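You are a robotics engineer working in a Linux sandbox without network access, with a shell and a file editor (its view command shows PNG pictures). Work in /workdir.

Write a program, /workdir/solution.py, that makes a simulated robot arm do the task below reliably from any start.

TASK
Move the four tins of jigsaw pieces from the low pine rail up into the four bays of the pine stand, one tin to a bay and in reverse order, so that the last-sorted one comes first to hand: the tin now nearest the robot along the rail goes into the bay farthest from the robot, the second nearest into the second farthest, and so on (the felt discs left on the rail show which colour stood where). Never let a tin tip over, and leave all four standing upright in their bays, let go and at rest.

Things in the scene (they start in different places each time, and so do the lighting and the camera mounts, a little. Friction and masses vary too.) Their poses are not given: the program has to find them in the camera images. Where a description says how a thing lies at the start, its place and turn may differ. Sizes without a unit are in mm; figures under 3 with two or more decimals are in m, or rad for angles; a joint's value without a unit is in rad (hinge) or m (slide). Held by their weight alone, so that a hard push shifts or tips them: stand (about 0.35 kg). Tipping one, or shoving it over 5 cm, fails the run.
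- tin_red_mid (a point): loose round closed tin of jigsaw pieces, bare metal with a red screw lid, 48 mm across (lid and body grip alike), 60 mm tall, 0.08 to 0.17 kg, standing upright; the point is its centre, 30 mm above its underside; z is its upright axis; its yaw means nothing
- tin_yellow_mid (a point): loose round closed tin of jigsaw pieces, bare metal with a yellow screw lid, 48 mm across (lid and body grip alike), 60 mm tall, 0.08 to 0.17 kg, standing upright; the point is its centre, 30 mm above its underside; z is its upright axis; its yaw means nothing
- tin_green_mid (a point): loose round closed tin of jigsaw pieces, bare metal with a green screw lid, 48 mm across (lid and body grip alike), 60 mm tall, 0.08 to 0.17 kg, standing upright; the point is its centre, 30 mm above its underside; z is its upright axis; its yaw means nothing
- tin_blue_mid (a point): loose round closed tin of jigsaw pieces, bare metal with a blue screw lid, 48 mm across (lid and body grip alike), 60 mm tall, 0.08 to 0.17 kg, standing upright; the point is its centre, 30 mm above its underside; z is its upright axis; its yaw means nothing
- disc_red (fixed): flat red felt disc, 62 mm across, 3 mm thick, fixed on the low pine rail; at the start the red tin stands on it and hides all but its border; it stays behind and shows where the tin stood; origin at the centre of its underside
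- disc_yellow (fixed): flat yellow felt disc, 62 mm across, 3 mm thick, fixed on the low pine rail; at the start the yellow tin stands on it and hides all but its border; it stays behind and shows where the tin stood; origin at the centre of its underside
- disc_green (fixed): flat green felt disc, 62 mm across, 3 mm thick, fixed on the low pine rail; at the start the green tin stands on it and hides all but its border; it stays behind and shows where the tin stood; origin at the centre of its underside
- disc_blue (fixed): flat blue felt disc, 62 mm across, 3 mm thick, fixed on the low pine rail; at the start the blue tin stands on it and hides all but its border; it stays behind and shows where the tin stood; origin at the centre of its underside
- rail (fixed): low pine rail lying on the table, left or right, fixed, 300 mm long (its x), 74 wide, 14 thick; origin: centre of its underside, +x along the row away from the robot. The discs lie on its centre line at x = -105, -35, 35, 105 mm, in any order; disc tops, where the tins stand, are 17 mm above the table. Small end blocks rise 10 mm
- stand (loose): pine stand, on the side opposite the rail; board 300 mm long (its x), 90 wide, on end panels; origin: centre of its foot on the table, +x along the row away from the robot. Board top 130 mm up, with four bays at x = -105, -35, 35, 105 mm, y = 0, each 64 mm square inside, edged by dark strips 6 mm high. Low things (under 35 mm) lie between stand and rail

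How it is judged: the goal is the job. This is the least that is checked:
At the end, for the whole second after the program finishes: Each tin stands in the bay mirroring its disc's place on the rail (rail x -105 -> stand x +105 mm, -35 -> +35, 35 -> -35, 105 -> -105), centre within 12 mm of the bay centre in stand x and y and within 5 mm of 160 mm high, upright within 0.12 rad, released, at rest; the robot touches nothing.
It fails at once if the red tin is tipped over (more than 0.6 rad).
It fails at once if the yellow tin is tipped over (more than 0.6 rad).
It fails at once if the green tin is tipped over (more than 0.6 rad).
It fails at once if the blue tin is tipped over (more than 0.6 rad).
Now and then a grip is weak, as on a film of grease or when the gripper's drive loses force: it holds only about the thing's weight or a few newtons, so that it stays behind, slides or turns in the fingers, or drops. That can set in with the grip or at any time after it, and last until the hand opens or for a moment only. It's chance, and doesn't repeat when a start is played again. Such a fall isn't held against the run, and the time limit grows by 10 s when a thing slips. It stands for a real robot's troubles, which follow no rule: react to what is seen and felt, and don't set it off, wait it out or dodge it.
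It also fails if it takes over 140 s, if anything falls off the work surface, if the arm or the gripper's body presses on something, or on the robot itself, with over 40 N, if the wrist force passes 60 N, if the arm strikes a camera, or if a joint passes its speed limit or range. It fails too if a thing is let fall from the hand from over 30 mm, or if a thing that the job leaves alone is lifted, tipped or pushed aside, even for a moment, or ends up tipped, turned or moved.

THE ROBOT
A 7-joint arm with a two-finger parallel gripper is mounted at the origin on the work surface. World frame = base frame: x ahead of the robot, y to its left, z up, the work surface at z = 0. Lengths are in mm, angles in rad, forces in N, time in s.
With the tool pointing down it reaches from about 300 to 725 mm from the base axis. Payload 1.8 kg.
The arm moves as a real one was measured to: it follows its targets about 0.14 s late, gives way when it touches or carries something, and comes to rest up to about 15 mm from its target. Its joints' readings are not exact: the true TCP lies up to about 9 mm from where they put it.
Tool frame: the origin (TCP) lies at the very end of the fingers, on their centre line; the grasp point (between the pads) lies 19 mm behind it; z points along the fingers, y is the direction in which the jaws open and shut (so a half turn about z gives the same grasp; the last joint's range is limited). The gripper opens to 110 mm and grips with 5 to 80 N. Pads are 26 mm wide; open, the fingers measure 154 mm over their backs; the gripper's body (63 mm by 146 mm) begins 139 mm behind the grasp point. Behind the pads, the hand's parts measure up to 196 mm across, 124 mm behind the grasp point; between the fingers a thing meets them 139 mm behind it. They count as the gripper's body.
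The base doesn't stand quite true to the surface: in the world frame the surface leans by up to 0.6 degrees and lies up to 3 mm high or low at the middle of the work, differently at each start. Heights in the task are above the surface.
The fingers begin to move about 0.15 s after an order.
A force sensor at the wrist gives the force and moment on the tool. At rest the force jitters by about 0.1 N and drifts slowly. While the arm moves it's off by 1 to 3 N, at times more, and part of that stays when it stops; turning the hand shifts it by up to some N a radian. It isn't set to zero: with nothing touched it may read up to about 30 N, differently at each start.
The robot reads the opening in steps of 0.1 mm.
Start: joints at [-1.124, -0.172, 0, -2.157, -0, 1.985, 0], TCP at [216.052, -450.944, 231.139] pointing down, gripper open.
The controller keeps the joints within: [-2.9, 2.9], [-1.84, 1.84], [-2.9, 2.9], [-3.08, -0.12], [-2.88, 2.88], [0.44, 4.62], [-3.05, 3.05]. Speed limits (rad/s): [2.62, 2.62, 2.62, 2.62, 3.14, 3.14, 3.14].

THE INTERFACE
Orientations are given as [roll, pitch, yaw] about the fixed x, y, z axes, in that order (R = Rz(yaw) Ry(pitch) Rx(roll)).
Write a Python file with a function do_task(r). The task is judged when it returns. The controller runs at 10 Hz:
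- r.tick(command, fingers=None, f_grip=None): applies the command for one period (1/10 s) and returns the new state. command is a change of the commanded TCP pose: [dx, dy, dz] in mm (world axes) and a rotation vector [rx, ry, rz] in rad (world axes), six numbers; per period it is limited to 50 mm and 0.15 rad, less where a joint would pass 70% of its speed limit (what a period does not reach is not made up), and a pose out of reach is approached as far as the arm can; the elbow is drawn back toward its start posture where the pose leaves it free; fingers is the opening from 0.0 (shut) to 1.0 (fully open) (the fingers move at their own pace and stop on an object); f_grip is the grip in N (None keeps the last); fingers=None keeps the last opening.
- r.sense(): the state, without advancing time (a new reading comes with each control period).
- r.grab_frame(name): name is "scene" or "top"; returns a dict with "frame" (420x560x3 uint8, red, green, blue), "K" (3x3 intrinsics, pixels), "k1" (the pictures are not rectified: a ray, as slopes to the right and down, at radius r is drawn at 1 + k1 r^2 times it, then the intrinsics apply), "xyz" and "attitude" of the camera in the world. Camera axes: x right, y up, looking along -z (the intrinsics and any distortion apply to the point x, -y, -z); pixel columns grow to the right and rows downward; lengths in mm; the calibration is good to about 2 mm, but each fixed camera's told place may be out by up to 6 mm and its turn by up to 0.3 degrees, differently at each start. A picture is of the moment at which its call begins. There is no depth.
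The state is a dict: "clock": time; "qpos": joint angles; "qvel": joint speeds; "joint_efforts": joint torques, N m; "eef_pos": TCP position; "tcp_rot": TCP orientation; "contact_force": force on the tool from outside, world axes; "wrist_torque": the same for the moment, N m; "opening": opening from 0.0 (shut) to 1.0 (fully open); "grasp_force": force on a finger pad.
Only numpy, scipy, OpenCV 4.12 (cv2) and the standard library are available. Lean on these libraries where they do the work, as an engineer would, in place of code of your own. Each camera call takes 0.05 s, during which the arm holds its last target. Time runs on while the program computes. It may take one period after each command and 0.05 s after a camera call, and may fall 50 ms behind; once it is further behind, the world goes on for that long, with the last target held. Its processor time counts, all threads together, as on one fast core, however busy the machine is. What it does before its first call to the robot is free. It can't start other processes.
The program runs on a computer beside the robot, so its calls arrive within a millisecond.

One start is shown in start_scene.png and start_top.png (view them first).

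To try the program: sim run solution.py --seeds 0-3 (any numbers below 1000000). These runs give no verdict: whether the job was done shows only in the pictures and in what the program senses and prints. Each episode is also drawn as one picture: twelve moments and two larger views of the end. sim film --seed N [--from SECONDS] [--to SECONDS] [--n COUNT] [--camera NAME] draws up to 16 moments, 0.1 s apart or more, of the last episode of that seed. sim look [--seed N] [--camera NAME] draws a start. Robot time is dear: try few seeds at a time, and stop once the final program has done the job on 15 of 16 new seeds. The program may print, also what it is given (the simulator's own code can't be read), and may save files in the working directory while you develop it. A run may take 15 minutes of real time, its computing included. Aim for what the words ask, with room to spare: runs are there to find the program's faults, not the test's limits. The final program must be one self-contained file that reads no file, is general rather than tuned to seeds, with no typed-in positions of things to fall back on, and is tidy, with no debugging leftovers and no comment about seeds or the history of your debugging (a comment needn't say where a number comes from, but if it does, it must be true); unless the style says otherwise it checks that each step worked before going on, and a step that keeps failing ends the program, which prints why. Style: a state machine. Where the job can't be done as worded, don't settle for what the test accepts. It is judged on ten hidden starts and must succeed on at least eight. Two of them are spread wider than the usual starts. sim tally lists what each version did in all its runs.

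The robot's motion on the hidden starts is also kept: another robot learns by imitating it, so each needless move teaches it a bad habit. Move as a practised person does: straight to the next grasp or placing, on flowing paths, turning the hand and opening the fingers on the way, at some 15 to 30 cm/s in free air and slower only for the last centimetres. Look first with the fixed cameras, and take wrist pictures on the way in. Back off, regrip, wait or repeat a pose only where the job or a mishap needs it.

View /workdir/start_scene.png

View /workdir/start_top.png

```bash
cd /workdir; ls -la; sim --help; sim run --help; sim look --help; sim film --help; nproc; python3 -V
```

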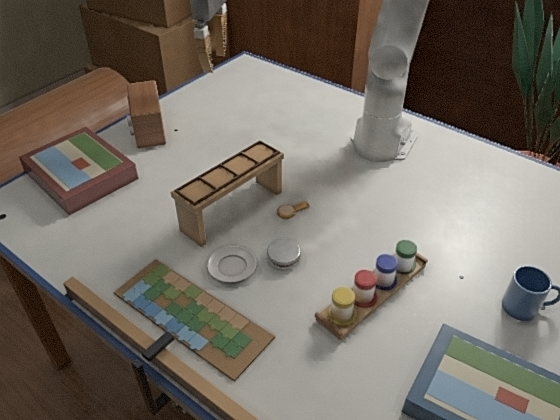

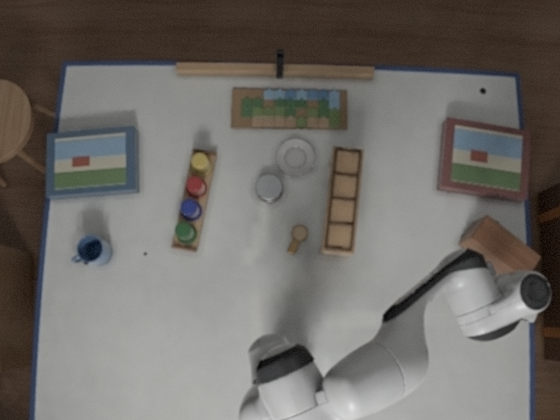

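```text
total 644
drwxr-xr-x  3 agent agent   4096 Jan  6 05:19 .
drwxr-xr-x 23 root  root    4096 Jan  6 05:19 ..
drwxr-xr-x  2 agent agent   4096 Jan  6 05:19 pics
-rw-r--r--  1 agent agent 358774 Jan  1  1970 start_scene.png
-rw-r--r--  1 agent agent 284153 Jan  1  1970 start_top.png
usage: sim [-h] {run,look,film,tally} ...

positional arguments:
  {run,look,film,tally}

options:
  -h, --help            show this help message and exit
usage: sim run [-h] [--seeds SEEDS] [--film] program

positional arguments:
  program

options:
  -h, --help     show this help message and exit
  --seeds SEEDS
  --film
usage: sim look [-h] [--seed SEED] [--camera CAMERA]

options:
  -h, --help       show this help message and exit
  --seed SEED
  --camera CAMERA
usage: sim film [-h] [--seed SEED] [--from START] [--to STOP] [--n N]
                [--camera CAMERA]

options:
  -h, --help       show this help message and exit
  --seed SEED
  --from START
  --to STOP
  --n N
  --camera CAMERA
4
Python 3.13.15
```

```bash
cd /workdir; mkdir -p data; cat > grab.py <<'E'
import pickle, time, os, numpy as np
def do_task(r):
    s=r.sense()
    d={'s':s,'top':[r.grab_frame('top') for _ in range(3)],'scene':[r.grab_frame('scene') for _ in range(3)]}
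    print(s)
    for n in('top','scene'): print({k:v for k,v in d[n][0].items() if k!='frame'})
    pickle.dump(d,open('data/g_%d.pkl'%time.time_ns(),'wb'))
E
sim run grab.py --seeds 0-7; ls data pics
```

```text
seed 0: ran (1.6 s)
  peaks (forces smoothed over 0.04 s; joint_speed as a share of its limit): {'wrist_N': 0.06, 'joint_speed': 0.0}
  printed:
    {'clock': 0.0, 'qpos': array([-1.12400448e+00, -1.72369567e-01,  2.34155045e-05, -2.15713195e+00,
            6.02551248e-09,  1.98513963e+00,  8.28844239e-06]), 'qvel': array([-0.00370566, -0.00145649, -0.00310536, -0.00011627,  0.00174404,
            0.00545048,  0.00103454]), 'joint_efforts': array([-6.40669040e-02, -2.68022514e+01, -2.20456676e-01,  2.51157268e+01,
            7.22359050e-01,  2.64680746e+00, -2.18779157e-02]), 'eef_pos': array([ 216.02959047, -450.87718721,  231.2705597 ]), 'tcp_rot': array([ 3.14158865e+00, -3.77244610e-04, -1.12398970e+00]), 'contact_force': array([ 2.40748389,  4.57538373, -7.66046312]), 'wrist_torque': array([ 0.13958133, -0.01197378,  0.03535387]), 'grasp_force': 0.0, 'opening': 1.0004343891402716}
    {'K': array([[555.39367685,   0.        , 281.18922465],
           [  0.        , 555.39367685, 209.43564501],
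           [  0.        ,   0.        ,   1.        ]]), 'k1': -0.16479924298528184, 'xyz': array([ 168.89547211,   -8.2135592 , 1606.45413328]), 'attitude': array([ 0.20106512,  0.00774432, -1.59184331])}
    {'K': array([[535.47212332,   0.        , 277.34935196],
           [  0.        , 535.47212332, 216.29070315],
           [  0.        ,   0.        ,   1.        ]]), 'k1': -0.07041301882929618, 'xyz': array([1232.31369621,  590.39805842,  963.53677588]), 'attitude': array([ 0.81084848, -0.01265405,  2.22897241])}
seed 1: ran (1.6 s)
  peaks (forces smoothed over 0.04 s; joint_speed as a share of its limit): {'wrist_N': 0.04, 'joint_speed': 0.0}
  printed:
    {'clock': 0.0, 'qpos': array([-1.12399907e+00, -1.72366208e-01,  1.09220938e-05, -2.15713810e+00,
            1.18948242e-06,  1.98515330e+00, -2.08841473e-06]), 'qvel': array([-3.08425524e-03,  4.99615099e-06,  4.03351349e-03,  3.12325645e-03,
            2.11510432e-03,  2.67691453e-03,  1.78256794e-03]), 'joint_efforts': array([ 2.07094813e-01, -2.68571591e+01,  9.75344846e-02,  2.51068927e+01,
            7.42482575e-01,  2.64215059e+00, -2.21922769e-02]), 'eef_pos': array([ 216.02775497, -450.88005406,  231.26717726]), 'tcp_rot': array([ 3.14159187e+00, -3.81407130e-04, -1.12398670e+00]), 'contact_force': array([ 0.66703927, -4.39877974, -1.9763505 ]), 'wrist_torque': array([ 0.01159842, -0.00428947,  0.00151005]), 'grasp_force': 0.0, 'opening': 1.0004343891402716}
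    {'K': array([[555.39367685,   0.        , 281.18922465],
           [  0.        , 555.39367685, 209.43564501],
           [  0.        ,   0.        ,   1.        ]]), 'k1': -0.16479924298528184, 'xyz': array([ 163.69799115,   11.87354704, 1628.02632249]), 'attitude': array([ 0.19757144,  0.00734691, -1.60652328])}
    {'K': array([[535.47212332,   0.        , 277.34935196],
           [  0.        , 535.47212332, 216.29070315],
           [  0.        ,   0.        ,   1.        ]]), 'k1': -0.07041301882929618, 'xyz': array([1242.93872865,  572.58400874,  914.17060728]), 'attitude': array([ 0.83032095, -0.01024319,  2.20318033])}
seed 2: ran (1.6 s)
  peaks (forces smoothed over 0.04 s; joint_speed as a share of its limit): {'wrist_N': 0.04, 'joint_speed': 0.0}
  printed:
    {'clock': 0.0, 'qpos': array([-1.12399191e+00, -1.72364120e-01,  2.34565841e-05, -2.15713223e+00,
           -4.37928868e-06,  1.98515834e+00,  1.43467409e-06]), 'qvel': array([ 0.00221413,  0.00099355,  0.00245056, -0.00317002,  0.00196222,
            0.00111095,  0.00092589]), 'joint_efforts': array([-1.28021064e-01, -2.67896316e+01, -2.99527236e-01,  2.51181455e+01,
            7.19668707e-01,  2.64833599e+00, -2.64531595e-02]), 'eef_pos': array([ 216.03668213, -450.8802669 ,  231.26935285]), 'tcp_rot': array([ 3.14158462e+00, -3.90225533e-04, -1.12396847e+00]), 'contact_force': array([-0.18046446, -1.64584344, -6.58383124]), 'wrist_torque': array([ 0.04874922, -0.09274122,  0.02089131]), 'grasp_force': 0.0, 'opening': 1.0004343891402716}
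    {'K': array([[555.39367685,   0.        , 281.18922465],
           [  0.        , 555.39367685, 209.43564501],
           [  0.        ,   0.        ,   1.        ]]), 'k1': -0.16479924298528184, 'xyz': array([ 158.61803256,   16.13388441, 1631.32087786]), 'attitude': array([ 0.20611618,  0.00455944, -1.64924196])}
    {'K': array([[535.47212332,   0.        , 277.34935196],
           [  0.        , 535.47212332, 216.29070315],
           [  0.        ,   0.        ,   1.        ]]), 'k1': -0.07041301882929618, 'xyz': array([1249.1875558 ,  596.73915199,  947.4528802 ]), 'attitude': array([0.82106672, 0.01321872, 2.22030865])}
seed 3: ran (1.6 s)
  peaks (forces smoothed over 0.04 s; joint_speed as a share of its limit): {'wrist_N': 0.05, 'joint_speed': 0.0}
  printed:
    {'clock': 0.0, 'qpos': array([-1.12399695e+00, -1.72369732e-01,  3.22468317e-05, -2.15713455e+00,
            8.54914836e-06,  1.98514831e+00,  3.07102379e-06]), 'qvel': array([ 0.00038853,  0.00179376, -0.0004699 , -0.00239284, -0.00010699,
           -0.00235409,  0.00029353]), 'joint_efforts': array([-2.73107436e-01, -2.69973109e+01, -4.70982581e-01,  2.50662615e+01,
            7.07528855e-01,  2.62864853e+00, -2.01969385e-02]), 'eef_pos': array([ 216.03978897, -450.87444269,  231.27017992]), 'tcp_rot': array([-3.14159036e+00, -3.83496630e-04, -1.12397169e+00]), 'contact_force': array([2.17083522, 0.01998729, 0.2588173 ]), 'wrist_torque': array([-0.00346002, -0.03075985,  0.0136219 ]), 'grasp_force': 0.0, 'opening': 1.0004343891402716}
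    {'K': array([[555.39367685,   0.        , 281.18922465],
           [  0.        , 555.39367685, 209.43564501],
           [  0.        ,   0.        ,   1.        ]]), 'k1': -0.16479924298528184, 'xyz': array([ 159.40468736,    6.76904607, 1625.64652048]), 'attitude': array([ 0.1919254 ,  0.00500174, -1.54770659])}
    {'K': array([[535.47212332,   0.        , 277.34935196],
           [  0.        , 535.47212332, 216.29070315],
           [  0.        ,   0.        ,   1.        ]]), 'k1': -0.07041301882929618, 'xyz': array([1241.2635992 ,  583.73913503,  951.73202275]), 'attitude': array([0.81049606, 0.01016458, 2.21932913])}
seed 4: ran (1.6 s)
  peaks (forces smoothed over 0.04 s; joint_speed as a share of its limit): {'wrist_N': 0.04, 'joint_speed': 0.0}
  printed:
    {'clock': 0.0, 'qpos': array([-1.12399776e+00, -1.72367407e-01,  1.21856067e-05, -2.15713036e+00,
            2.57571262e-06,  1.98514926e+00, -8.69603917e-06]), 'qvel': array([-0.00111326, -0.00153286, -0.00155904,  0.000901  ,  0.00138777,
           -0.00077148,  0.0001148 ]), 'joint_efforts': array([  0.16455463, -26.9275622 ,   0.04147129,  25.088851  ,
             0.73423348,   2.63993784,  -0.02768973]), 'eef_pos': array([ 216.03011365, -450.88116626,  231.27108084]), 'tcp_rot': array([-3.14159239e+00, -3.86307585e-04, -1.12397810e+00]), 'contact_force': array([-5.43528604, -0.48071882, -1.62907706]), 'wrist_torque': array([-0.01755082,  0.14318517,  0.04404841]), 'grasp_force': 0.0, 'opening': 1.0004343891402716}
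    {'K': array([[555.39367685,   0.        , 281.18922465],
           [  0.        , 555.39367685, 209.43564501],
           [  0.        ,   0.        ,   1.        ]]), 'k1': -0.16479924298528184, 'xyz': array([1.62342224e+02, 1.52820601e+00, 1.63145633e+03]), 'attitude': array([ 0.20326489, -0.00289294, -1.49956285])}
    {'K': array([[535.47212332,   0.        , 277.34935196],
           [  0.        , 535.47212332, 216.29070315],
           [  0.        ,   0.        ,   1.        ]]), 'k1': -0.07041301882929618, 'xyz': array([1252.89007434,  613.12514696,  942.24505205]), 'attitude': array([0.84504154, 0.00419803, 2.20273733])}
seed 5: ran (1.6 s)
  peaks (forces smoothed over 0.04 s; joint_speed as a share of its limit): {'wrist_N': 0.04, 'joint_speed': 0.0}
  printed:
    {'clock': 0.0, 'qpos': array([-1.12399661e+00, -1.72368181e-01,  1.86685015e-05, -2.15714046e+00,
            3.24896378e-06,  1.98514492e+00, -1.02585513e-05]), 'qvel': array([-1.80439337e-03, -3.09670194e-03,  1.16543712e-03, -3.26799828e-05,
            1.68268605e-03, -4.91220325e-03, -2.40078396e-03]), 'joint_efforts': array([-9.76792686e-02, -2.67255581e+01, -2.63695045e-01,  2.51272697e+01,
            7.19360464e-01,  2.65441928e+00, -2.01867067e-02]), 'eef_pos': array([ 216.03110285, -450.87432136,  231.26631094]), 'tcp_rot': array([ 3.14159242e+00, -3.72646836e-04, -1.12396926e+00]), 'contact_force': array([ 1.02544863, -5.37372561, -1.05851943]), 'wrist_torque': array([-0.36728847, -0.04041445, -0.1401177 ]), 'grasp_force': 0.0, 'opening': 1.0004343891402716}
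    {'K': array([[555.39367685,   0.        , 281.18922465],
           [  0.        , 555.39367685, 209.43564501],
           [  0.        ,   0.        ,   1.        ]]), 'k1': -0.16479924298528184, 'xyz': array([ 162.2906708 ,    8.34889473, 1614.50614284]), 'attitude': array([ 0.19765696, -0.00225146, -1.58673202])}
    {'K': array([[535.47212332,   0.        , 277.34935196],
           [  0.        , 535.47212332, 216.29070315],
           [  0.        ,   0.        ,   1.        ]]), 'k1': -0.07041301882929618, 'xyz': array([1238.75800885,  574.6912904 ,  949.00826757]), 'attitude': array([ 0.81788206, -0.02322084,  2.24937337])}
seed 6: ran (1.6 s)
  peaks (forces smoothed over 0.04 s; joint_speed as a share of its limit): {'wrist_N': 0.05, 'joint_speed': 0.0}
  printed:
    {'clock': 0.0, 'qpos': array([-1.12400490e+00, -1.72371494e-01,  1.09338013e-05, -2.15713581e+00,
           -6.07052156e-06,  1.98515723e+00, -8.12544767e-07]), 'qvel': array([ 0.00024849, -0.00165618, -0.0012311 ,  0.00129788,  0.00056749,
           -0.00082756,  0.00031968]), 'joint_efforts': array([ 1.55863442e-01, -2.68116711e+01,  3.03806425e-02,  2.51129886e+01,
            7.32113892e-01,  2.64781472e+00, -2.52470049e-02]), 'eef_pos': array([ 216.02452397, -450.88480208,  231.27125051]), 'tcp_rot': array([ 3.14158522e+00, -3.92915917e-04, -1.12399087e+00]), 'contact_force': array([-2.36695514,  6.10513308,  0.67532967]), 'wrist_torque': array([ 0.18666091,  0.09379145, -0.19294712]), 'grasp_force': 0.0, 'opening': 1.0004343891402716}
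    {'K': array([[555.39367685,   0.        , 281.18922465],
           [  0.        , 555.39367685, 209.43564501],
           [  0.        ,   0.        ,   1.        ]]), 'k1': -0.16479924298528184, 'xyz': array([ 200.40922955,   -6.5426182 , 1621.99098612]), 'attitude': array([ 1.82731611e-01, -4.07351560e-04, -1.56044397e+00])}
    {'K': array([[535.47212332,   0.        , 277.34935196],
           [  0.        , 535.47212332, 216.29070315],
           [  0.        ,   0.        ,   1.        ]]), 'k1': -0.07041301882929618, 'xyz': array([1240.85847046,  586.57061971,  948.74800143]), 'attitude': array([ 0.81636817, -0.00783755,  2.21548594])}
seed 7: ran (1.6 s)
  peaks (forces smoothed over 0.04 s; joint_speed as a share of its limit): {'wrist_N': 0.05, 'joint_speed': 0.0}
  printed:
    {'clock': 0.0, 'qpos': array([-1.12400295e+00, -1.72364028e-01,  2.65195027e-05, -2.15714319e+00,
            2.42717025e-06,  1.98514574e+00, -1.23322668e-06]), 'qvel': array([ 0.00014551,  0.00082198,  0.00280791, -0.00156104,  0.00138308,
            0.00128741, -0.00161958]), 'joint_efforts': array([-2.04680605e-01, -2.67977340e+01, -4.02197682e-01,  2.51212569e+01,
            7.11817276e-01,  2.64274720e+00, -2.12515946e-02]), 'eef_pos': array([ 216.0308308 , -450.8730037 ,  231.26301461]), 'tcp_rot': array([ 3.14159033e+00, -3.66576255e-04, -1.12397657e+00]), 'contact_force': array([ 1.28632429, -4.2846431 ,  0.4682831 ]), 'wrist_torque': array([-0.10489199, -0.03296806, -0.03857479]), 'grasp_force': 0.0, 'opening': 1.0004343891402716}
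    {'K': array([[555.39367685,   0.        , 281.18922465],
           [  0.        , 555.39367685, 209.43564501],
           [  0.        ,   0.        ,   1.        ]]), 'k1': -0.16479924298528184, 'xyz': array([ 141.78502072,  -10.93117782, 1608.0157208 ]), 'attitude': array([ 2.18104752e-01,  1.31288305e-03, -1.48211498e+00])}
    {'K': array([[535.47212332,   0.        , 277.34935196],
           [  0.        , 535.47212332, 216.29070315],
           [  0.        ,   0.        ,   1.        ]]), 'k1': -0.07041301882929618, 'xyz': array([1220.13310399,  572.78949482,  929.36463172]), 'attitude': array([0.820131  , 0.01469056, 2.21258129])}
8 run
data:
g_1799212902283195681.pkl
g_1799212902285696692.pkl
g_1799212902310012520.pkl
g_1799212902357903414.pkl
g_1799212905312337117.pkl
g_1799212905532953975.pkl
g_1799212905538690719.pkl
g_1799212905544041063.pkl

pics:
```

```bash
cd /workdir; cat > mont.py <<'E'
import pickle,glob,cv2,numpy as np
fs=sorted(glob.glob('data/g_*.pkl'))
D=[pickle.load(open(f,'rb')) for f in fs]
for n in('top','scene'):
    ims=[d[n][0]['frame'][:,:,::-1] for d in D]
    cv2.imwrite(f'pics/m_{n}.png',np.vstack([np.hstack(ims[i:i+3]+[ims[0]*0]*(3-len(ims[i:i+3]))) for i in (0,3,6)]))
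d=D[0]
print([np.std(d[n][0]['frame'].astype(float)-d[n][1]['frame']) for n in('top','scene')])
a=d['top'][0]['frame'][100:300,140:400,::-1]
cv2.imwrite('pics/z_top.png',cv2.resize(a,None,fx=5,fy=5,interpolation=cv2.INTER_CUBIC))
a=d['scene'][0]['frame'][110:380,130:470,::-1]
cv2.imwrite('pics/z_scene.png',cv2.resize(a,None,fx=4,fy=4,interpolation=cv2.INTER_CUBIC))
E
python3 mont.py; ls pics; python3 -c "import matplotlib"
```

View /workdir/pics/m_top.png

View /workdir/pics/m_scene.png

View /workdir/pics/z_top.png

View /workdir/pics/z_scene.png

```text
[np.float64(2.3719848054312753), np.float64(4.259855289173607)]
m_scene.png
m_top.png
z_scene.png
z_top.png
Traceback (most recent call last):
  File "<string>", line 1, in <module>
    import matplotlib
ModuleNotFoundError: No module named 'matplotlib'
```

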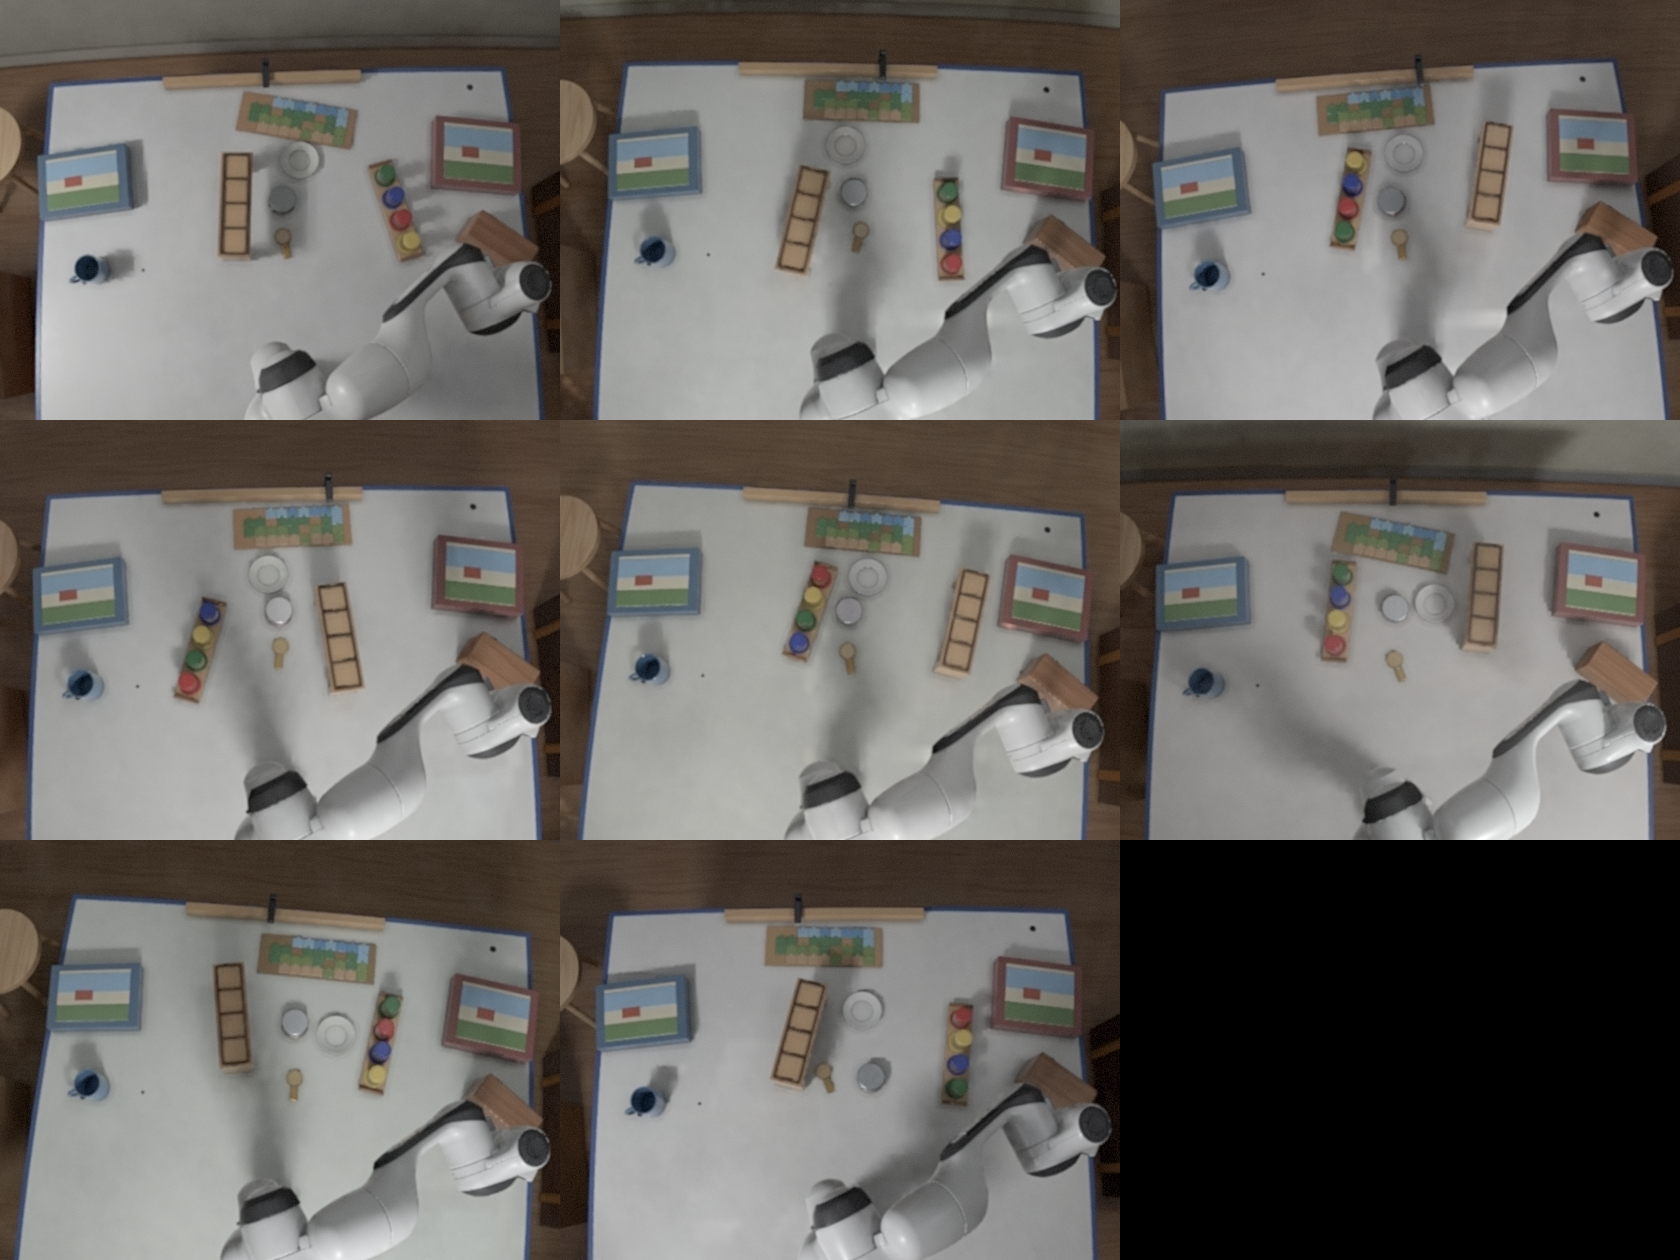

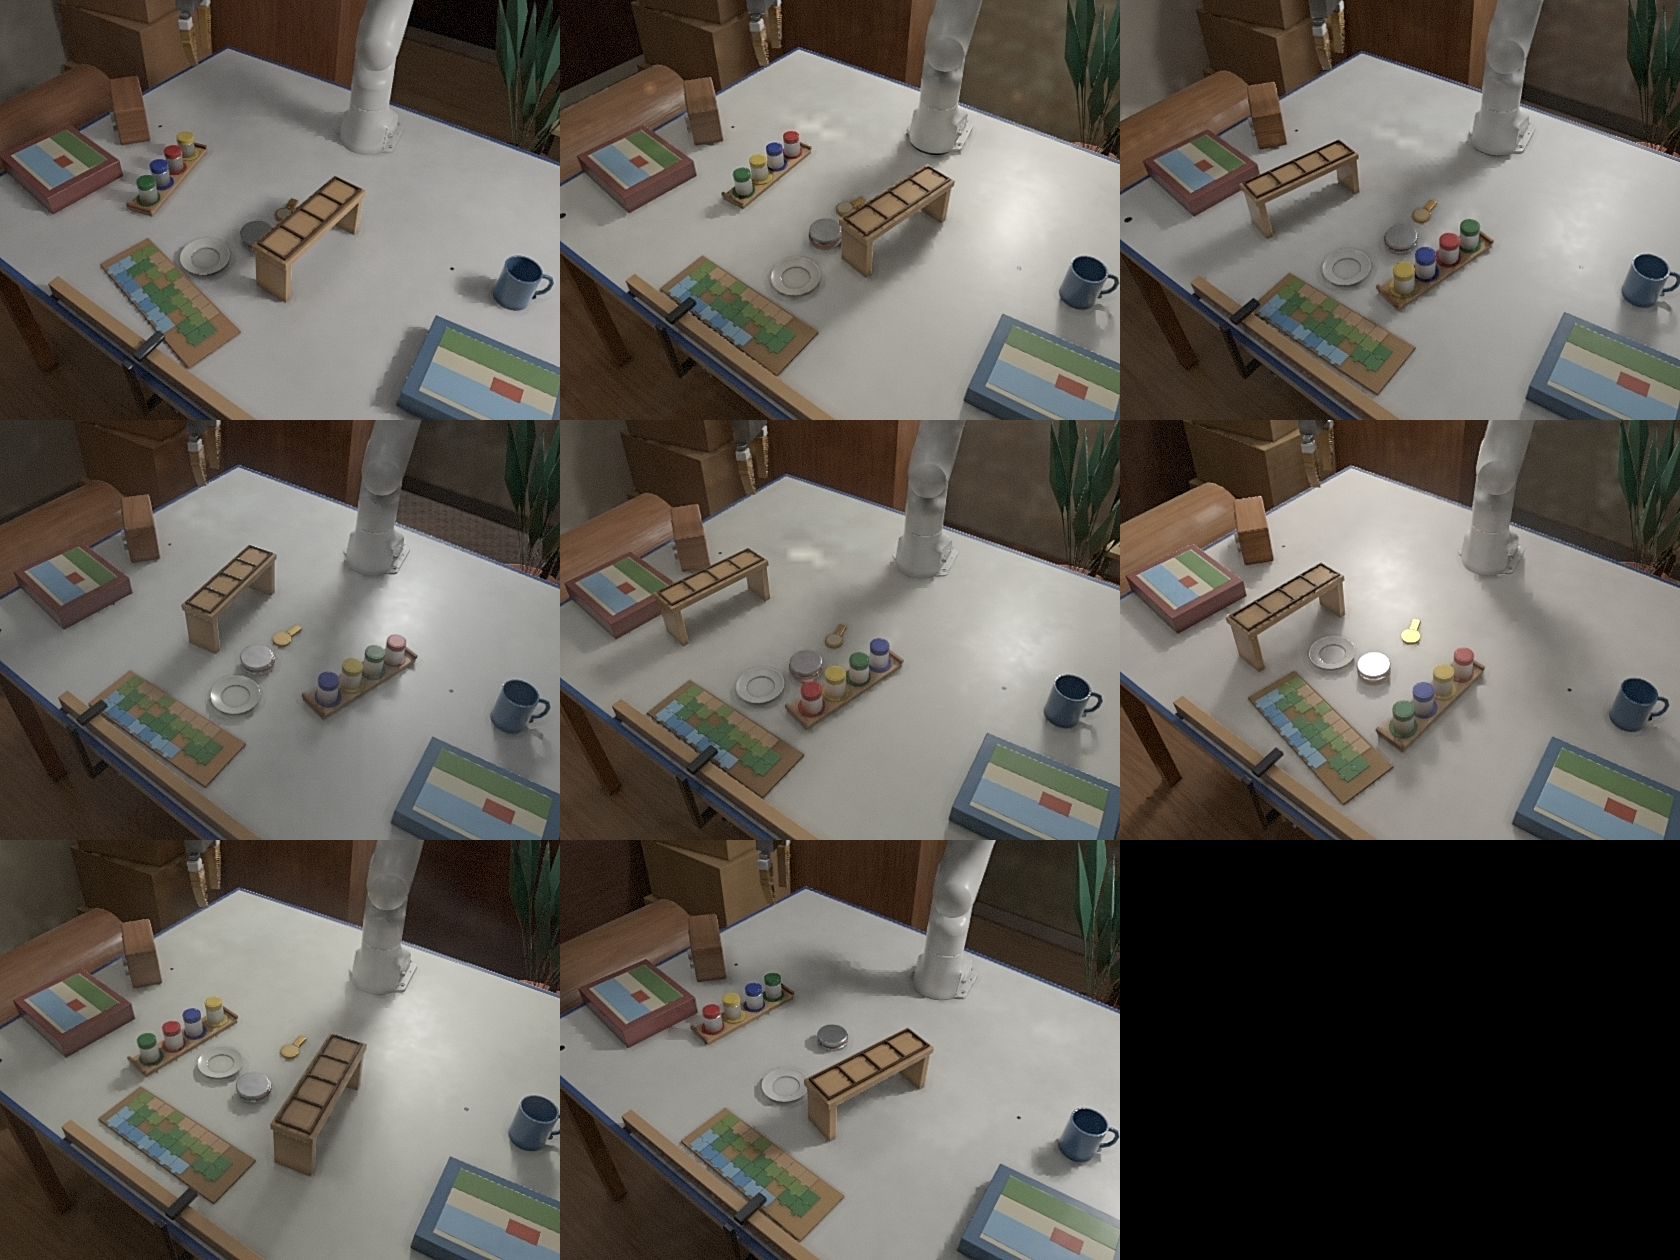

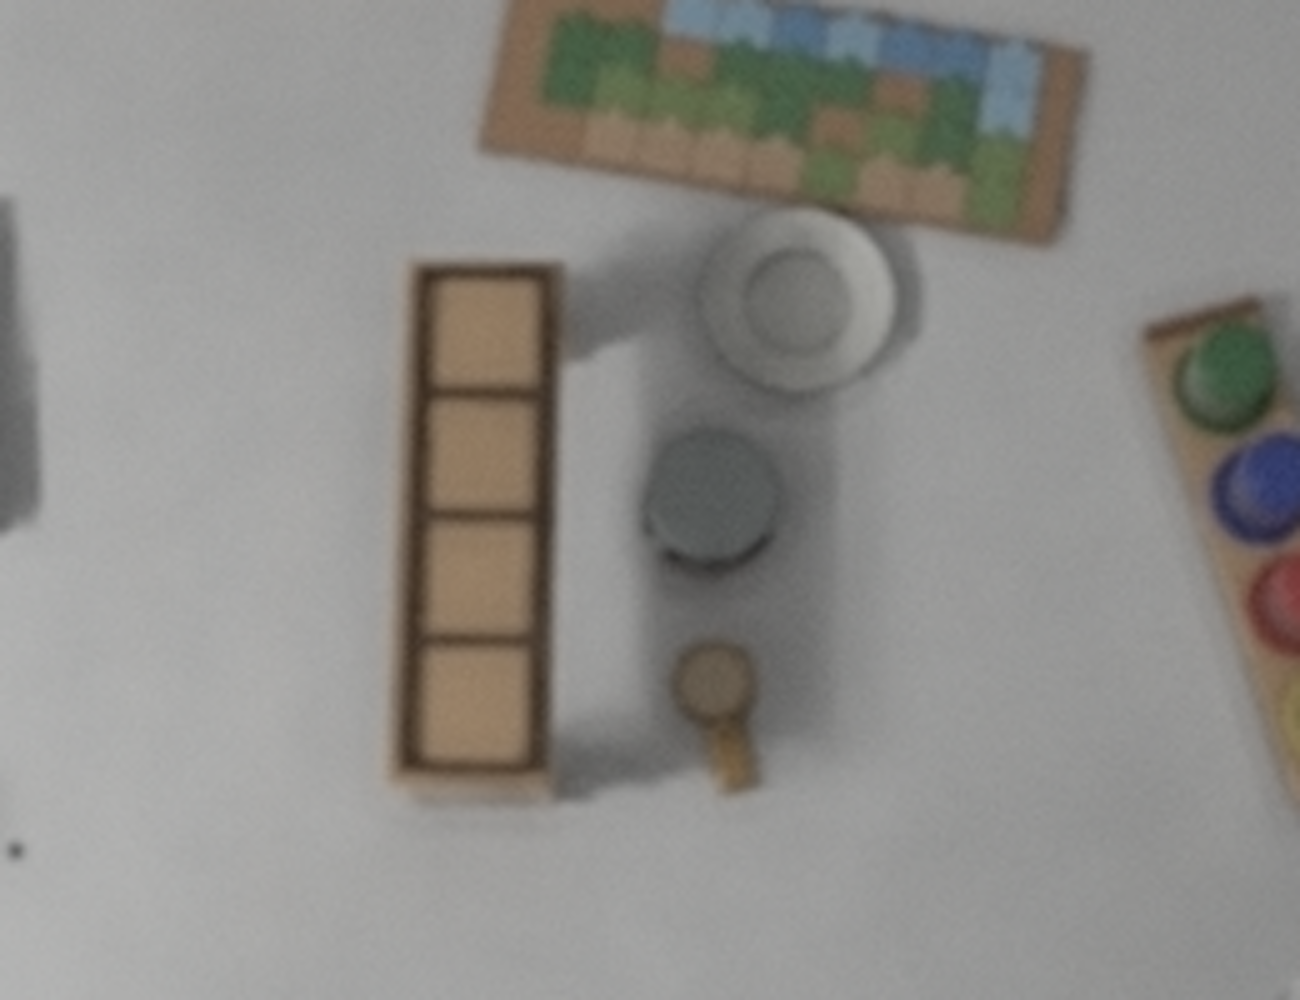

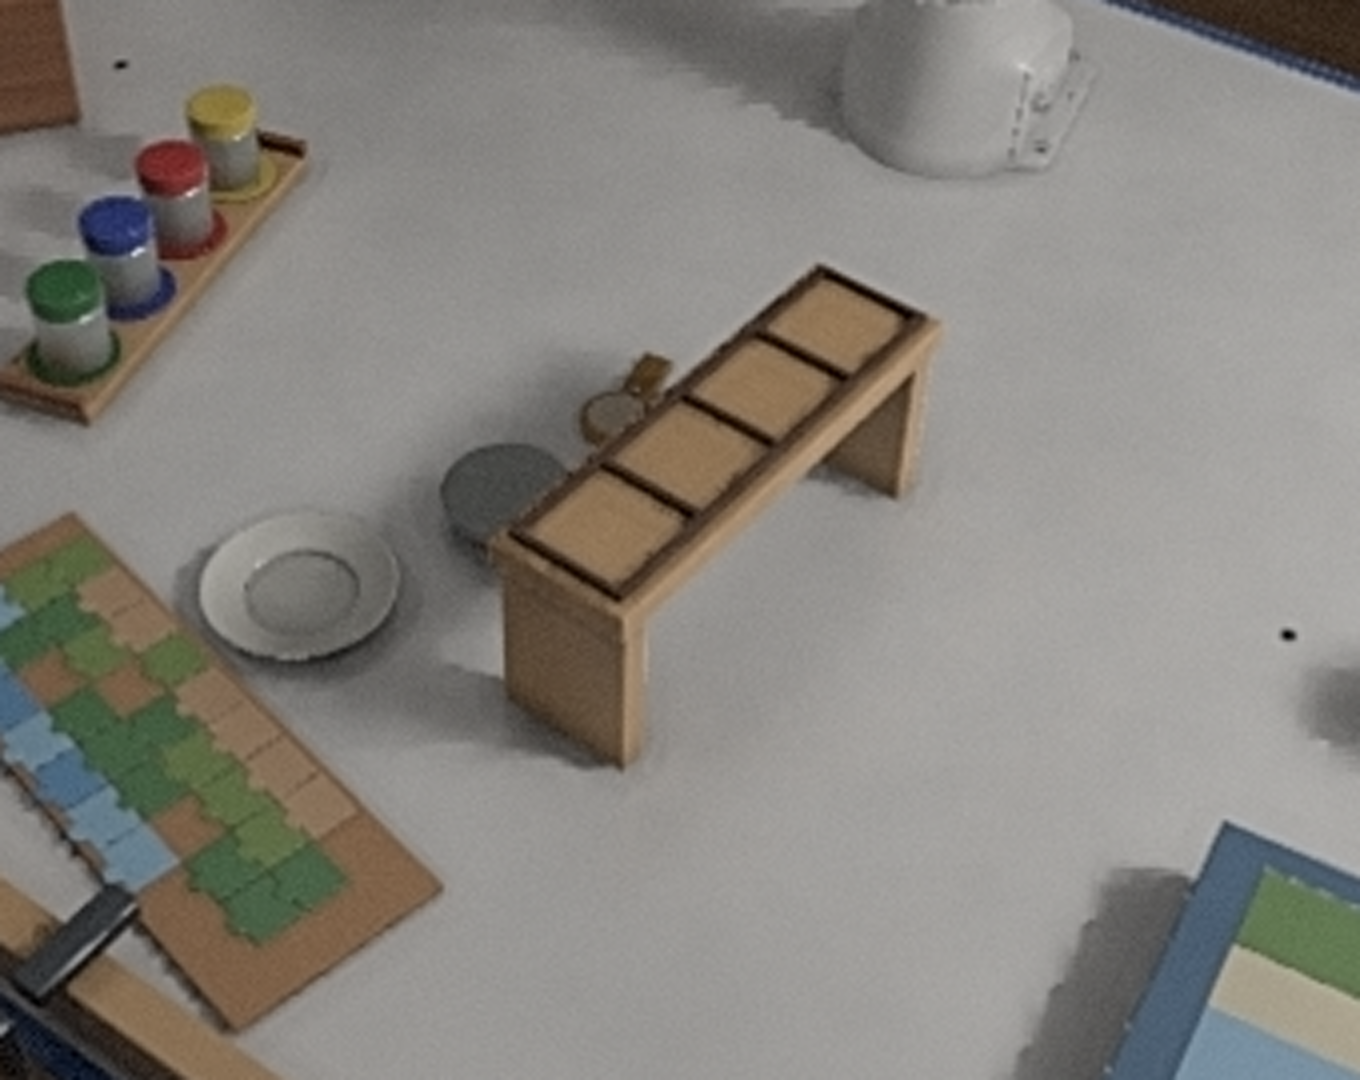

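```bash
cd /workdir; cat > common.py <<'E'
import pickle,glob,cv2,numpy as np
from scipy.spatial.transform import Rotation as Rot
def load(): return [pickle.load(open(f,'rb')) for f in sorted(glob.glob('data/g_*.pkl'))]
def proj(c,P):
    p=(np.asarray(P,float)-c['xyz'])@Rot.from_euler('xyz',c['attitude']).as_matrix()
    s=np.stack([p[...,0],-p[...,1]],-1)/-p[...,2:]
    s=s*(1+c['k1']*(s**2).sum(-1,keepdims=True))
    return s*c['K'][0,0]+c['K'][:2,2]
def ortho(c,img,z,xr=(250,800),yr=(-450,450),st=1.):
    X,Y=np.meshgrid(np.arange(*xr,st),np.arange(*yr,st),indexing='ij')
    uv=proj(c,np.stack([X,Y,X*0+z],-1)).astype('f4')
    return cv2.remap(img,uv,None,cv2.INTER_CUBIC)
E
cat > t.py <<'E'
from common import *
D=load()
rows=[]
for d in D[:2]:
  rows.append(np.hstack([ortho(d[n][0],np.mean([f['frame'] for f in d[n]],0).astype('u1'),133) for n in('top','scene')]))
cv2.imwrite('pics/o.png',np.vstack(rows)[:,:,::-1])
E
python3 t.py
```

View /workdir/pics/o.png

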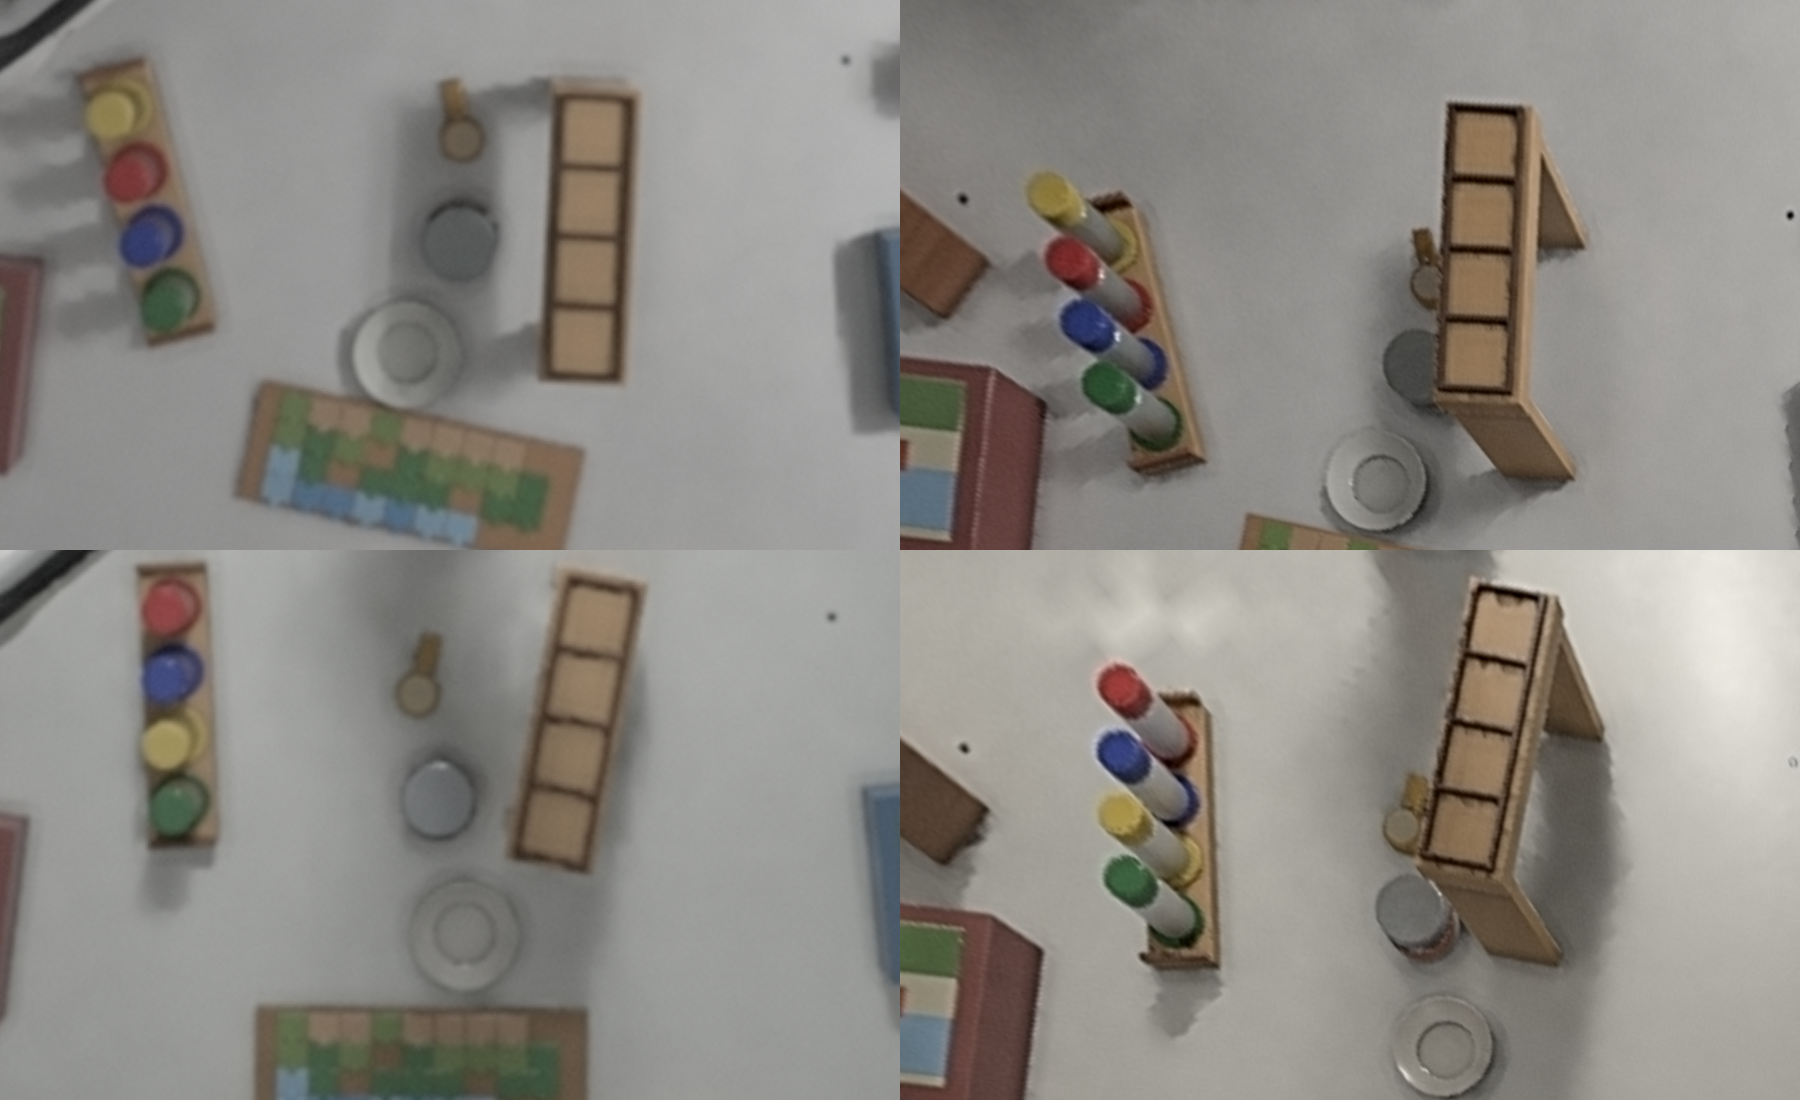

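```bash
cd /workdir; cat > coarse.py <<'E'
from common import *
import itertools
SLOTS=np.array([-105,-35,35,105.])
HUES={'red':358,'yellow':50,'green':135,'blue':230}
XR,YR,ST=(180,880),(-540,540),3.
def find_stand(c,img):
    o=ortho(c,img,133,XR,YR,ST).astype('f4')
    g=np.log(o[...,0]+10)
    best=(-1,)
    u,v=np.meshgrid(np.arange(-150,151,1.),np.arange(-43,44,1.),indexing='ij')
    t=np.ones(u.shape,'f4'); t[(abs(u)<143)&(abs(v)<40)]=0
    for s in SLOTS: t[(abs(u-s)<32)&(abs(v)<32)]=1
    t=cv2.GaussianBlur(t,(0,0),2.5)[::3,1::3].copy()
    h,w=g.shape
    for a in np.arange(-.7,.7,.03):
        M=cv2.getRotationMatrix2D((w/2,h/2),np.degrees(a),1)
        m=cv2.matchTemplate(cv2.warpAffine(g,M,(w,h),flags=cv2.INTER_LINEAR|cv2.WARP_INVERSE_MAP,borderMode=cv2.BORDER_REFLECT),t,cv2.TM_CCOEFF_NORMED)
        _,s,_,l=cv2.minMaxLoc(m)
        if s>best[0]:
            p=M@[l[0]+(t.shape[1]-1)/2,l[1]+(t.shape[0]-1)/2,1]
            best=(s,XR[0]+p[1]*ST,YR[0]+p[0]*ST,a)
    return np.array(best)
def lids(c,img):
    o=cv2.cvtColor(ortho(c,img,74,XR,YR,ST).astype('f4')/255,cv2.COLOR_RGB2HSV)
    out={}
    yy,xx=np.mgrid[-15:16,-15:16]*ST; rr=np.hypot(xx,yy)
    k=(rr<23)/(rr<23).sum()-((rr>34)&(rr<45))/((rr>34)&(rr<45)).sum()
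    for n,h in HUES.items():
        m=(abs((o[...,0]-h+180)%360-180)<(11 if n in('yellow','red') else 25))*np.clip((o[...,1]-.12)/.3,0,1)
        f=cv2.filter2D(m.astype('f4'),-1,k.astype('f4'))
        _,s,_,l=cv2.minMaxLoc(f); out[n]=(s,XR[0]+l[1]*ST,YR[0]+l[0]*ST,*o[l[1],l[0]])
    return out
if __name__=='__main__':
  np.set_printoptions(precision=2,suppress=True)
  for d in load():
    for n in('top','scene'):
        img=d[n][0]['frame']
        print(n,find_stand(d[n][0],img))
        print('   ',*[k+str(np.array(v)) for k,v in lids(d[n][0],img).items()])
E
time python3 coarse.py
```

```text
top [  0.92 485.44 136.93  -0.04]
    red[   0.97  435.   -330.      0.      0.54    0.47] yellow[   0.92  366.   -345.     45.71    0.43    0.57] green[   0.44  573.   -297.    126.92    0.31    0.33] blue[   0.86  504.   -318.    230.36    0.54    0.41]
scene [  0.85 500.19 130.34  -0.04]
    red[   0.98  456.   -342.      0.76    0.66    0.47] yellow[   0.94  390.   -360.     45.75    0.57    0.55] green[   0.87  591.   -303.    127.06    0.44    0.31] blue[   0.98  525.   -327.    229.52    0.61    0.4 ]
top [  0.81 424.15 127.47  -0.19]
    red[   0.99  318.   -294.      0.      0.51    0.57] yellow[   0.77  453.   -285.     46.57    0.42    0.63] green[   0.41  525.   -291.    130.34    0.3     0.38] blue[   0.92  384.   -294.    230.16    0.48    0.5 ]
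scene [  0.79 428.23 132.8   -0.19]
    red[   0.98  330.   -285.      2.53    0.62    0.6 ] yellow[   0.96  465.   -285.     46.45    0.56    0.65] green[   0.71  534.   -279.    123.24    0.39    0.37] blue[   0.96  396.   -288.    229.32    0.59    0.49]
top [   0.88  562.41 -265.01   -0.25]
    red[  1.   504.   150.     0.     0.54   0.55] yellow[  0.93 636.   117.    44.78   0.45   0.58] green[  0.55 435.   168.   128.82   0.35   0.38] blue[  0.94 573.   138.   231.43   0.54   0.45]
scene [   0.85  561.05 -246.09   -0.25]
    red[  0.99 504.   165.     0.79   0.54   0.55] yellow[  0.95 636.   135.    46.5    0.54   0.58] green[  0.54 438.   177.   124.     0.3    0.39] blue[  0.96 573.   144.   231.29   0.53   0.46]
top [   0.85  450.51 -159.8     0.14]
    red[  0.99 336.   261.     0.     0.54   0.58] yellow[  0.88 465.   222.    46.87   0.44   0.56] green[  0.51 405.   246.   129.68   0.34   0.35] blue[  0.89 540.   204.   230.94   0.54   0.38]
scene [   0.81  434.49 -164.59    0.11]
    red[  0.33 330.   264.     1.94   0.17   0.71] yellow[  0.85 459.   222.    45.56   0.4    0.53] green[  0.32 843.    -3.   112.5    0.27   0.35] blue[  0.68 528.   201.   233.14   0.37   0.37]
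top [   0.89  526.35 -325.99   -0.19]
    red[  0.91 648.    96.     0.     0.54   0.49] yellow[  0.87 567.   108.    45.67   0.42   0.63] green[  0.46 510.   126.   129.38   0.34   0.37] blue[  0.94 441.   141.   230.15   0.53   0.49]
scene [   0.86  517.63 -339.59   -0.19]
    red[  0.98 642.    87.     2.69   0.57   0.46] yellow[  0.95 573.   102.    45.97   0.53   0.57] green[  0.41 501.   123.   120.     0.27   0.39] blue[  0.76 435.   132.   233.75   0.37   0.5 ]
top [   0.87  582.86 -234.35   -0.1 ]
    red[  0.97 444.   189.     0.94   0.47   0.54] yellow[  0.85 510.   180.    46.15   0.41   0.62] green[  0.31 654.   177.   126.92   0.27   0.37] blue[  0.81 588.   177.   230.94   0.45   0.46]
scene [   0.86  589.13 -231.96   -0.1 ]
    red[  0.85 453.   192.     4.69   0.38   0.66] yellow[  0.92 525.   183.    45.38   0.43   0.71] green[  0.23 825.    54.   113.57   0.26   0.42] blue[  0.72 312.   537.   211.11   0.54   0.2 ]
top [  0.88 560.28 166.35   0.17]
    red[   0.95  570.   -270.    358.18    0.45    0.58] yellow[   0.83  429.   -246.     46.67    0.42    0.68] green[   0.34  642.   -285.    130.71    0.27    0.41] blue[   0.85  504.   -261.    231.15    0.47    0.51]
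scene [  0.82 547.44 170.23   0.17]
    red[   0.99  564.   -267.      2.2     0.57    0.57] yellow[   0.96  429.   -246.     46.27    0.49    0.67] green[   0.57  633.   -282.    121.94    0.32    0.38] blue[   0.91  495.   -261.    231.72    0.44    0.52]
top [  0.87 517.03 115.03  -0.25]
    red[   0.99  567.   -354.      0.      0.55    0.47] yellow[   0.82  489.   -339.     46.      0.39    0.6 ] green[   0.46  360.   -327.    127.83    0.3     0.3 ] blue[   0.92  429.   -336.    231.43    0.5     0.44]
scene [  0.87 515.54 109.22  -0.25]
    red[   0.97  576.   -357.      1.43    0.64    0.51] yellow[   0.96  510.   -357.     46.9     0.57    0.6 ] green[   0.83  366.   -339.    125.81    0.38    0.32] blue[   0.99  438.   -342.    229.69    0.57    0.44]

real	0m1.502s
user	0m2.034s
sys	0m0.072s
```

```bash
cd /workdir; (cat common.py; sed -n '2,/^if __name__/p' coarse.py | head -n -1; cat <<'E'
import time
def do_task(r):
    log=[];shots=[]
    F={n:r.grab_frame(n) for n in('top','scene')}
    st=np.mean([find_stand(F[n],F[n]['frame']) for n in F],0)
    L=lids(F['top'],F['top']['frame']); L2=lids(F['scene'],F['scene']['frame'])
    P=np.array(sorted([v[1:3] for v in L.values()])); P+=(np.array(L2['yellow'][1:3])-L['yellow'][1:3])/2
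    ry=np.arctan2(*(P[3]-P[0])[::-1])
    s=r.sense(); cmd=np.r_[s['eef_pos'],s['tcp_rot'][2]]
    def tick(d,f=None):
        nonlocal s,cmd
        s=r.tick([*d[:3],0,0,d[3]],f,30); cmd=cmd+d; log.append((cmd.copy(),s))
    def go(p,yaw,f=None,v=200,tag='',fix=True):
        d=np.r_[p,yaw]-cmd; n=int(max(4,1.5*np.linalg.norm(d[:3])/v*10,abs(d[3])*15))
        t=np.linspace(0,1,n+1); w=np.diff(t*t*(3-2*t))
        for k in w: tick(d*k,f)
        for k in range(6): tick(np.zeros(4))
        print(tag,'err',np.round(s['eef_pos']-p,1),np.round(s['tcp_rot']-[0,0,yaw],3),np.round(s['contact_force'],1),s['opening'])
        if fix:
          for k in range(8): tick(np.r_[.25*(p-s['eef_pos']),0])
          print('   ->',np.round(s['eef_pos']-p,1))
        shots.append((tag,r.sense(),{n:r.grab_frame(n) for n in F}))
    shots.append(('start',s,F))
    go(np.r_[P[1],230],ry,tag='high')
    go(np.r_[P[1],130],ry,tag='mid')
    go(np.r_[P[1],95],ry,tag='pre')
    go(np.r_[P[1],35],ry,v=80,tag='at')
    go(np.r_[P[1],35],ry,f=0,tag='closed',fix=False)
    go(np.r_[P[1],200],ry,tag='up')
    b=st[1:3]+35*np.array([np.cos(st[3]),np.sin(st[3])])
    go(np.r_[b,200],st[3],tag='over')
    go(np.r_[b,165],st[3],tag='low')
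    f0=s['contact_force'][2]
    for k in range(30):
        tick(np.array([0,0,-1.5,0])); 
        if s['contact_force'][2]-f0>5: break
    shots.append(('touch',r.sense(),{n:r.grab_frame(n) for n in F}))
    go(cmd[:3],st[3],f=.75,tag='open',fix=False)
    go(np.r_[b,260],st[3],tag='out')
    pickle.dump((log,shots),open('data/p_%d.pkl'%time.time_ns(),'wb'))
E
) > probe.py; sim run probe.py --seeds 0-1; ls pics
```

```text
seed 0: ran (31.35 s, 0.15 s of it while the program computed)
  peaks (forces smoothed over 0.04 s; joint_speed as a share of its limit): {'wrist_N': 4.55, 'joint_speed': 0.19}
  printed:
    high err [-5.6 -3.  -2.3] [-3.136  0.01   0.009] [ 1.4  4.4 -7.7] 1.0004343891402716
       -> [ 0.8  0.7 -0.5]
    mid err [-1.6  0.7 -4.3] [-3.138  0.02   0.009] [ 1.4  4.5 -7.3] 1.0004343891402716
       -> [ 1.6  0.9 -1.7]
    pre err [-1.8  0.  -2.3] [-3.138  0.017  0.008] [ 1.5  4.3 -7.7] 1.0004343891402716
       -> [-0.4 -0.3 -1.5]
    at err [-0.3  0.4  0.4] [-3.138  0.015  0.007] [ 1.5  4.4 -7.5] 1.0004343891402716
       -> [0.1 0.  0.4]
    closed err [0.1 0.4 0.5] [-3.137  0.014  0.007] [ 1.2  4.2 -6.6] 0.4136108597285068
    up err [ 1.5  1.9 -7.6] [-3.133  0.011  0.01 ] [ 1.4  4.6 -8.9] 0.4136108597285068
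       -> [ 0.5  0.5 -0.3]
    over err [-6.5  2.  -4. ] [ 3.132  0.009 -0.006] [ 1.1  4.  -8.7] 0.4136108597285068
       -> [ 1.9 -0.8 -0.6]
    low err [-2.5 -0.6 -4.7] [ 3.131  0.019 -0.007] [ 1.2  4.  -8.6] 0.4136108597285068
       -> [ 1.3 -0.3 -1.2]
    open err [-1.6 -0.6  0.7] [ 3.13   0.014 -0.005] [ 1.2  4.1 -7.6] 0.7495384615384615
    out err [ 2.  -1.9 -3.9] [ 3.125e+00  3.000e-03 -8.000e-03] [ 1.3  4.  -7.8] 0.7495384615384615
       -> [ 0.7 -0.3 -2.6]
seed 1: ran (28.54 s, 0.14 s of it while the program computed)
  peaks (forces smoothed over 0.04 s; joint_speed as a share of its limit): {'wrist_N': 4.25, 'joint_speed': 0.2}
  printed:
    high err [-2.   2.5 -3.2] [ 3.135 -0.005 -0.014] [ 0.8 -3.2 -2.1] 1.0004343891402716
       -> [ 0.3 -0.1  0. ]
    mid err [ 1.   3.1 -5.7] [-3.127e+00  1.000e-03 -1.200e-02] [ 0.8 -3.3 -1.6] 1.0004343891402716
       -> [ 1.8 -1.9 -0.6]
    pre err [-0.   3.3 -3.2] [-3.13e+00  1.00e-03 -1.00e-02] [ 1.1 -3.2 -1.9] 1.0004343891402716
       -> [ 0.6 -0.6 -1. ]
    at err [0.8 2.6 0. ] [-3.132e+00  1.000e-03 -1.000e-02] [ 1.  -3.5 -1.8] 1.0004343891402716
       -> [-0.6  0.4  0. ]
    closed err [1.  1.5 0.1] [-3.134  0.    -0.011] [ 0.8 -3.4 -1.3] 0.4136108597285068
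    up err [ 1.4  0.3 -7.5] [-3.141 -0.    -0.01 ] [ 0.8 -3.6 -3.4] 0.4136108597285068
       -> [ 1.  -0.7 -0.8]
    over err [-6.3  0.3 -5.1] [-3.127  0.007  0.01 ] [ 1.  -3.6 -3. ] 0.4136108597285068
       -> [ 1.4  0.4 -0.4]
    low err [-2.3  2.2 -6.3] [-3.127  0.019  0.01 ] [ 1.  -3.5 -3.2] 0.4136108597285068
       -> [ 3.2  0.7 -1.7]
    open err [-1.2  2.1  0.1] [-3.128  0.012  0.005] [ 1.2 -3.5 -1.7] 0.7495384615384615
    out err [ 2.2  2.4 -4.1] [-3.126 -0.     0.012] [ 1.1 -3.5 -2. ] 0.7495384615384615
       -> [ 0.9  0.3 -2.8]
seed 0 drawn, picture: /workdir/pics/film_10_0.png
seed 1 drawn, picture: /workdir/pics/film_10_1.png
2 run
film_10_0.png
film_10_1.png
m_scene.png
m_top.png
o.png
z_scene.png
z_top.png
```

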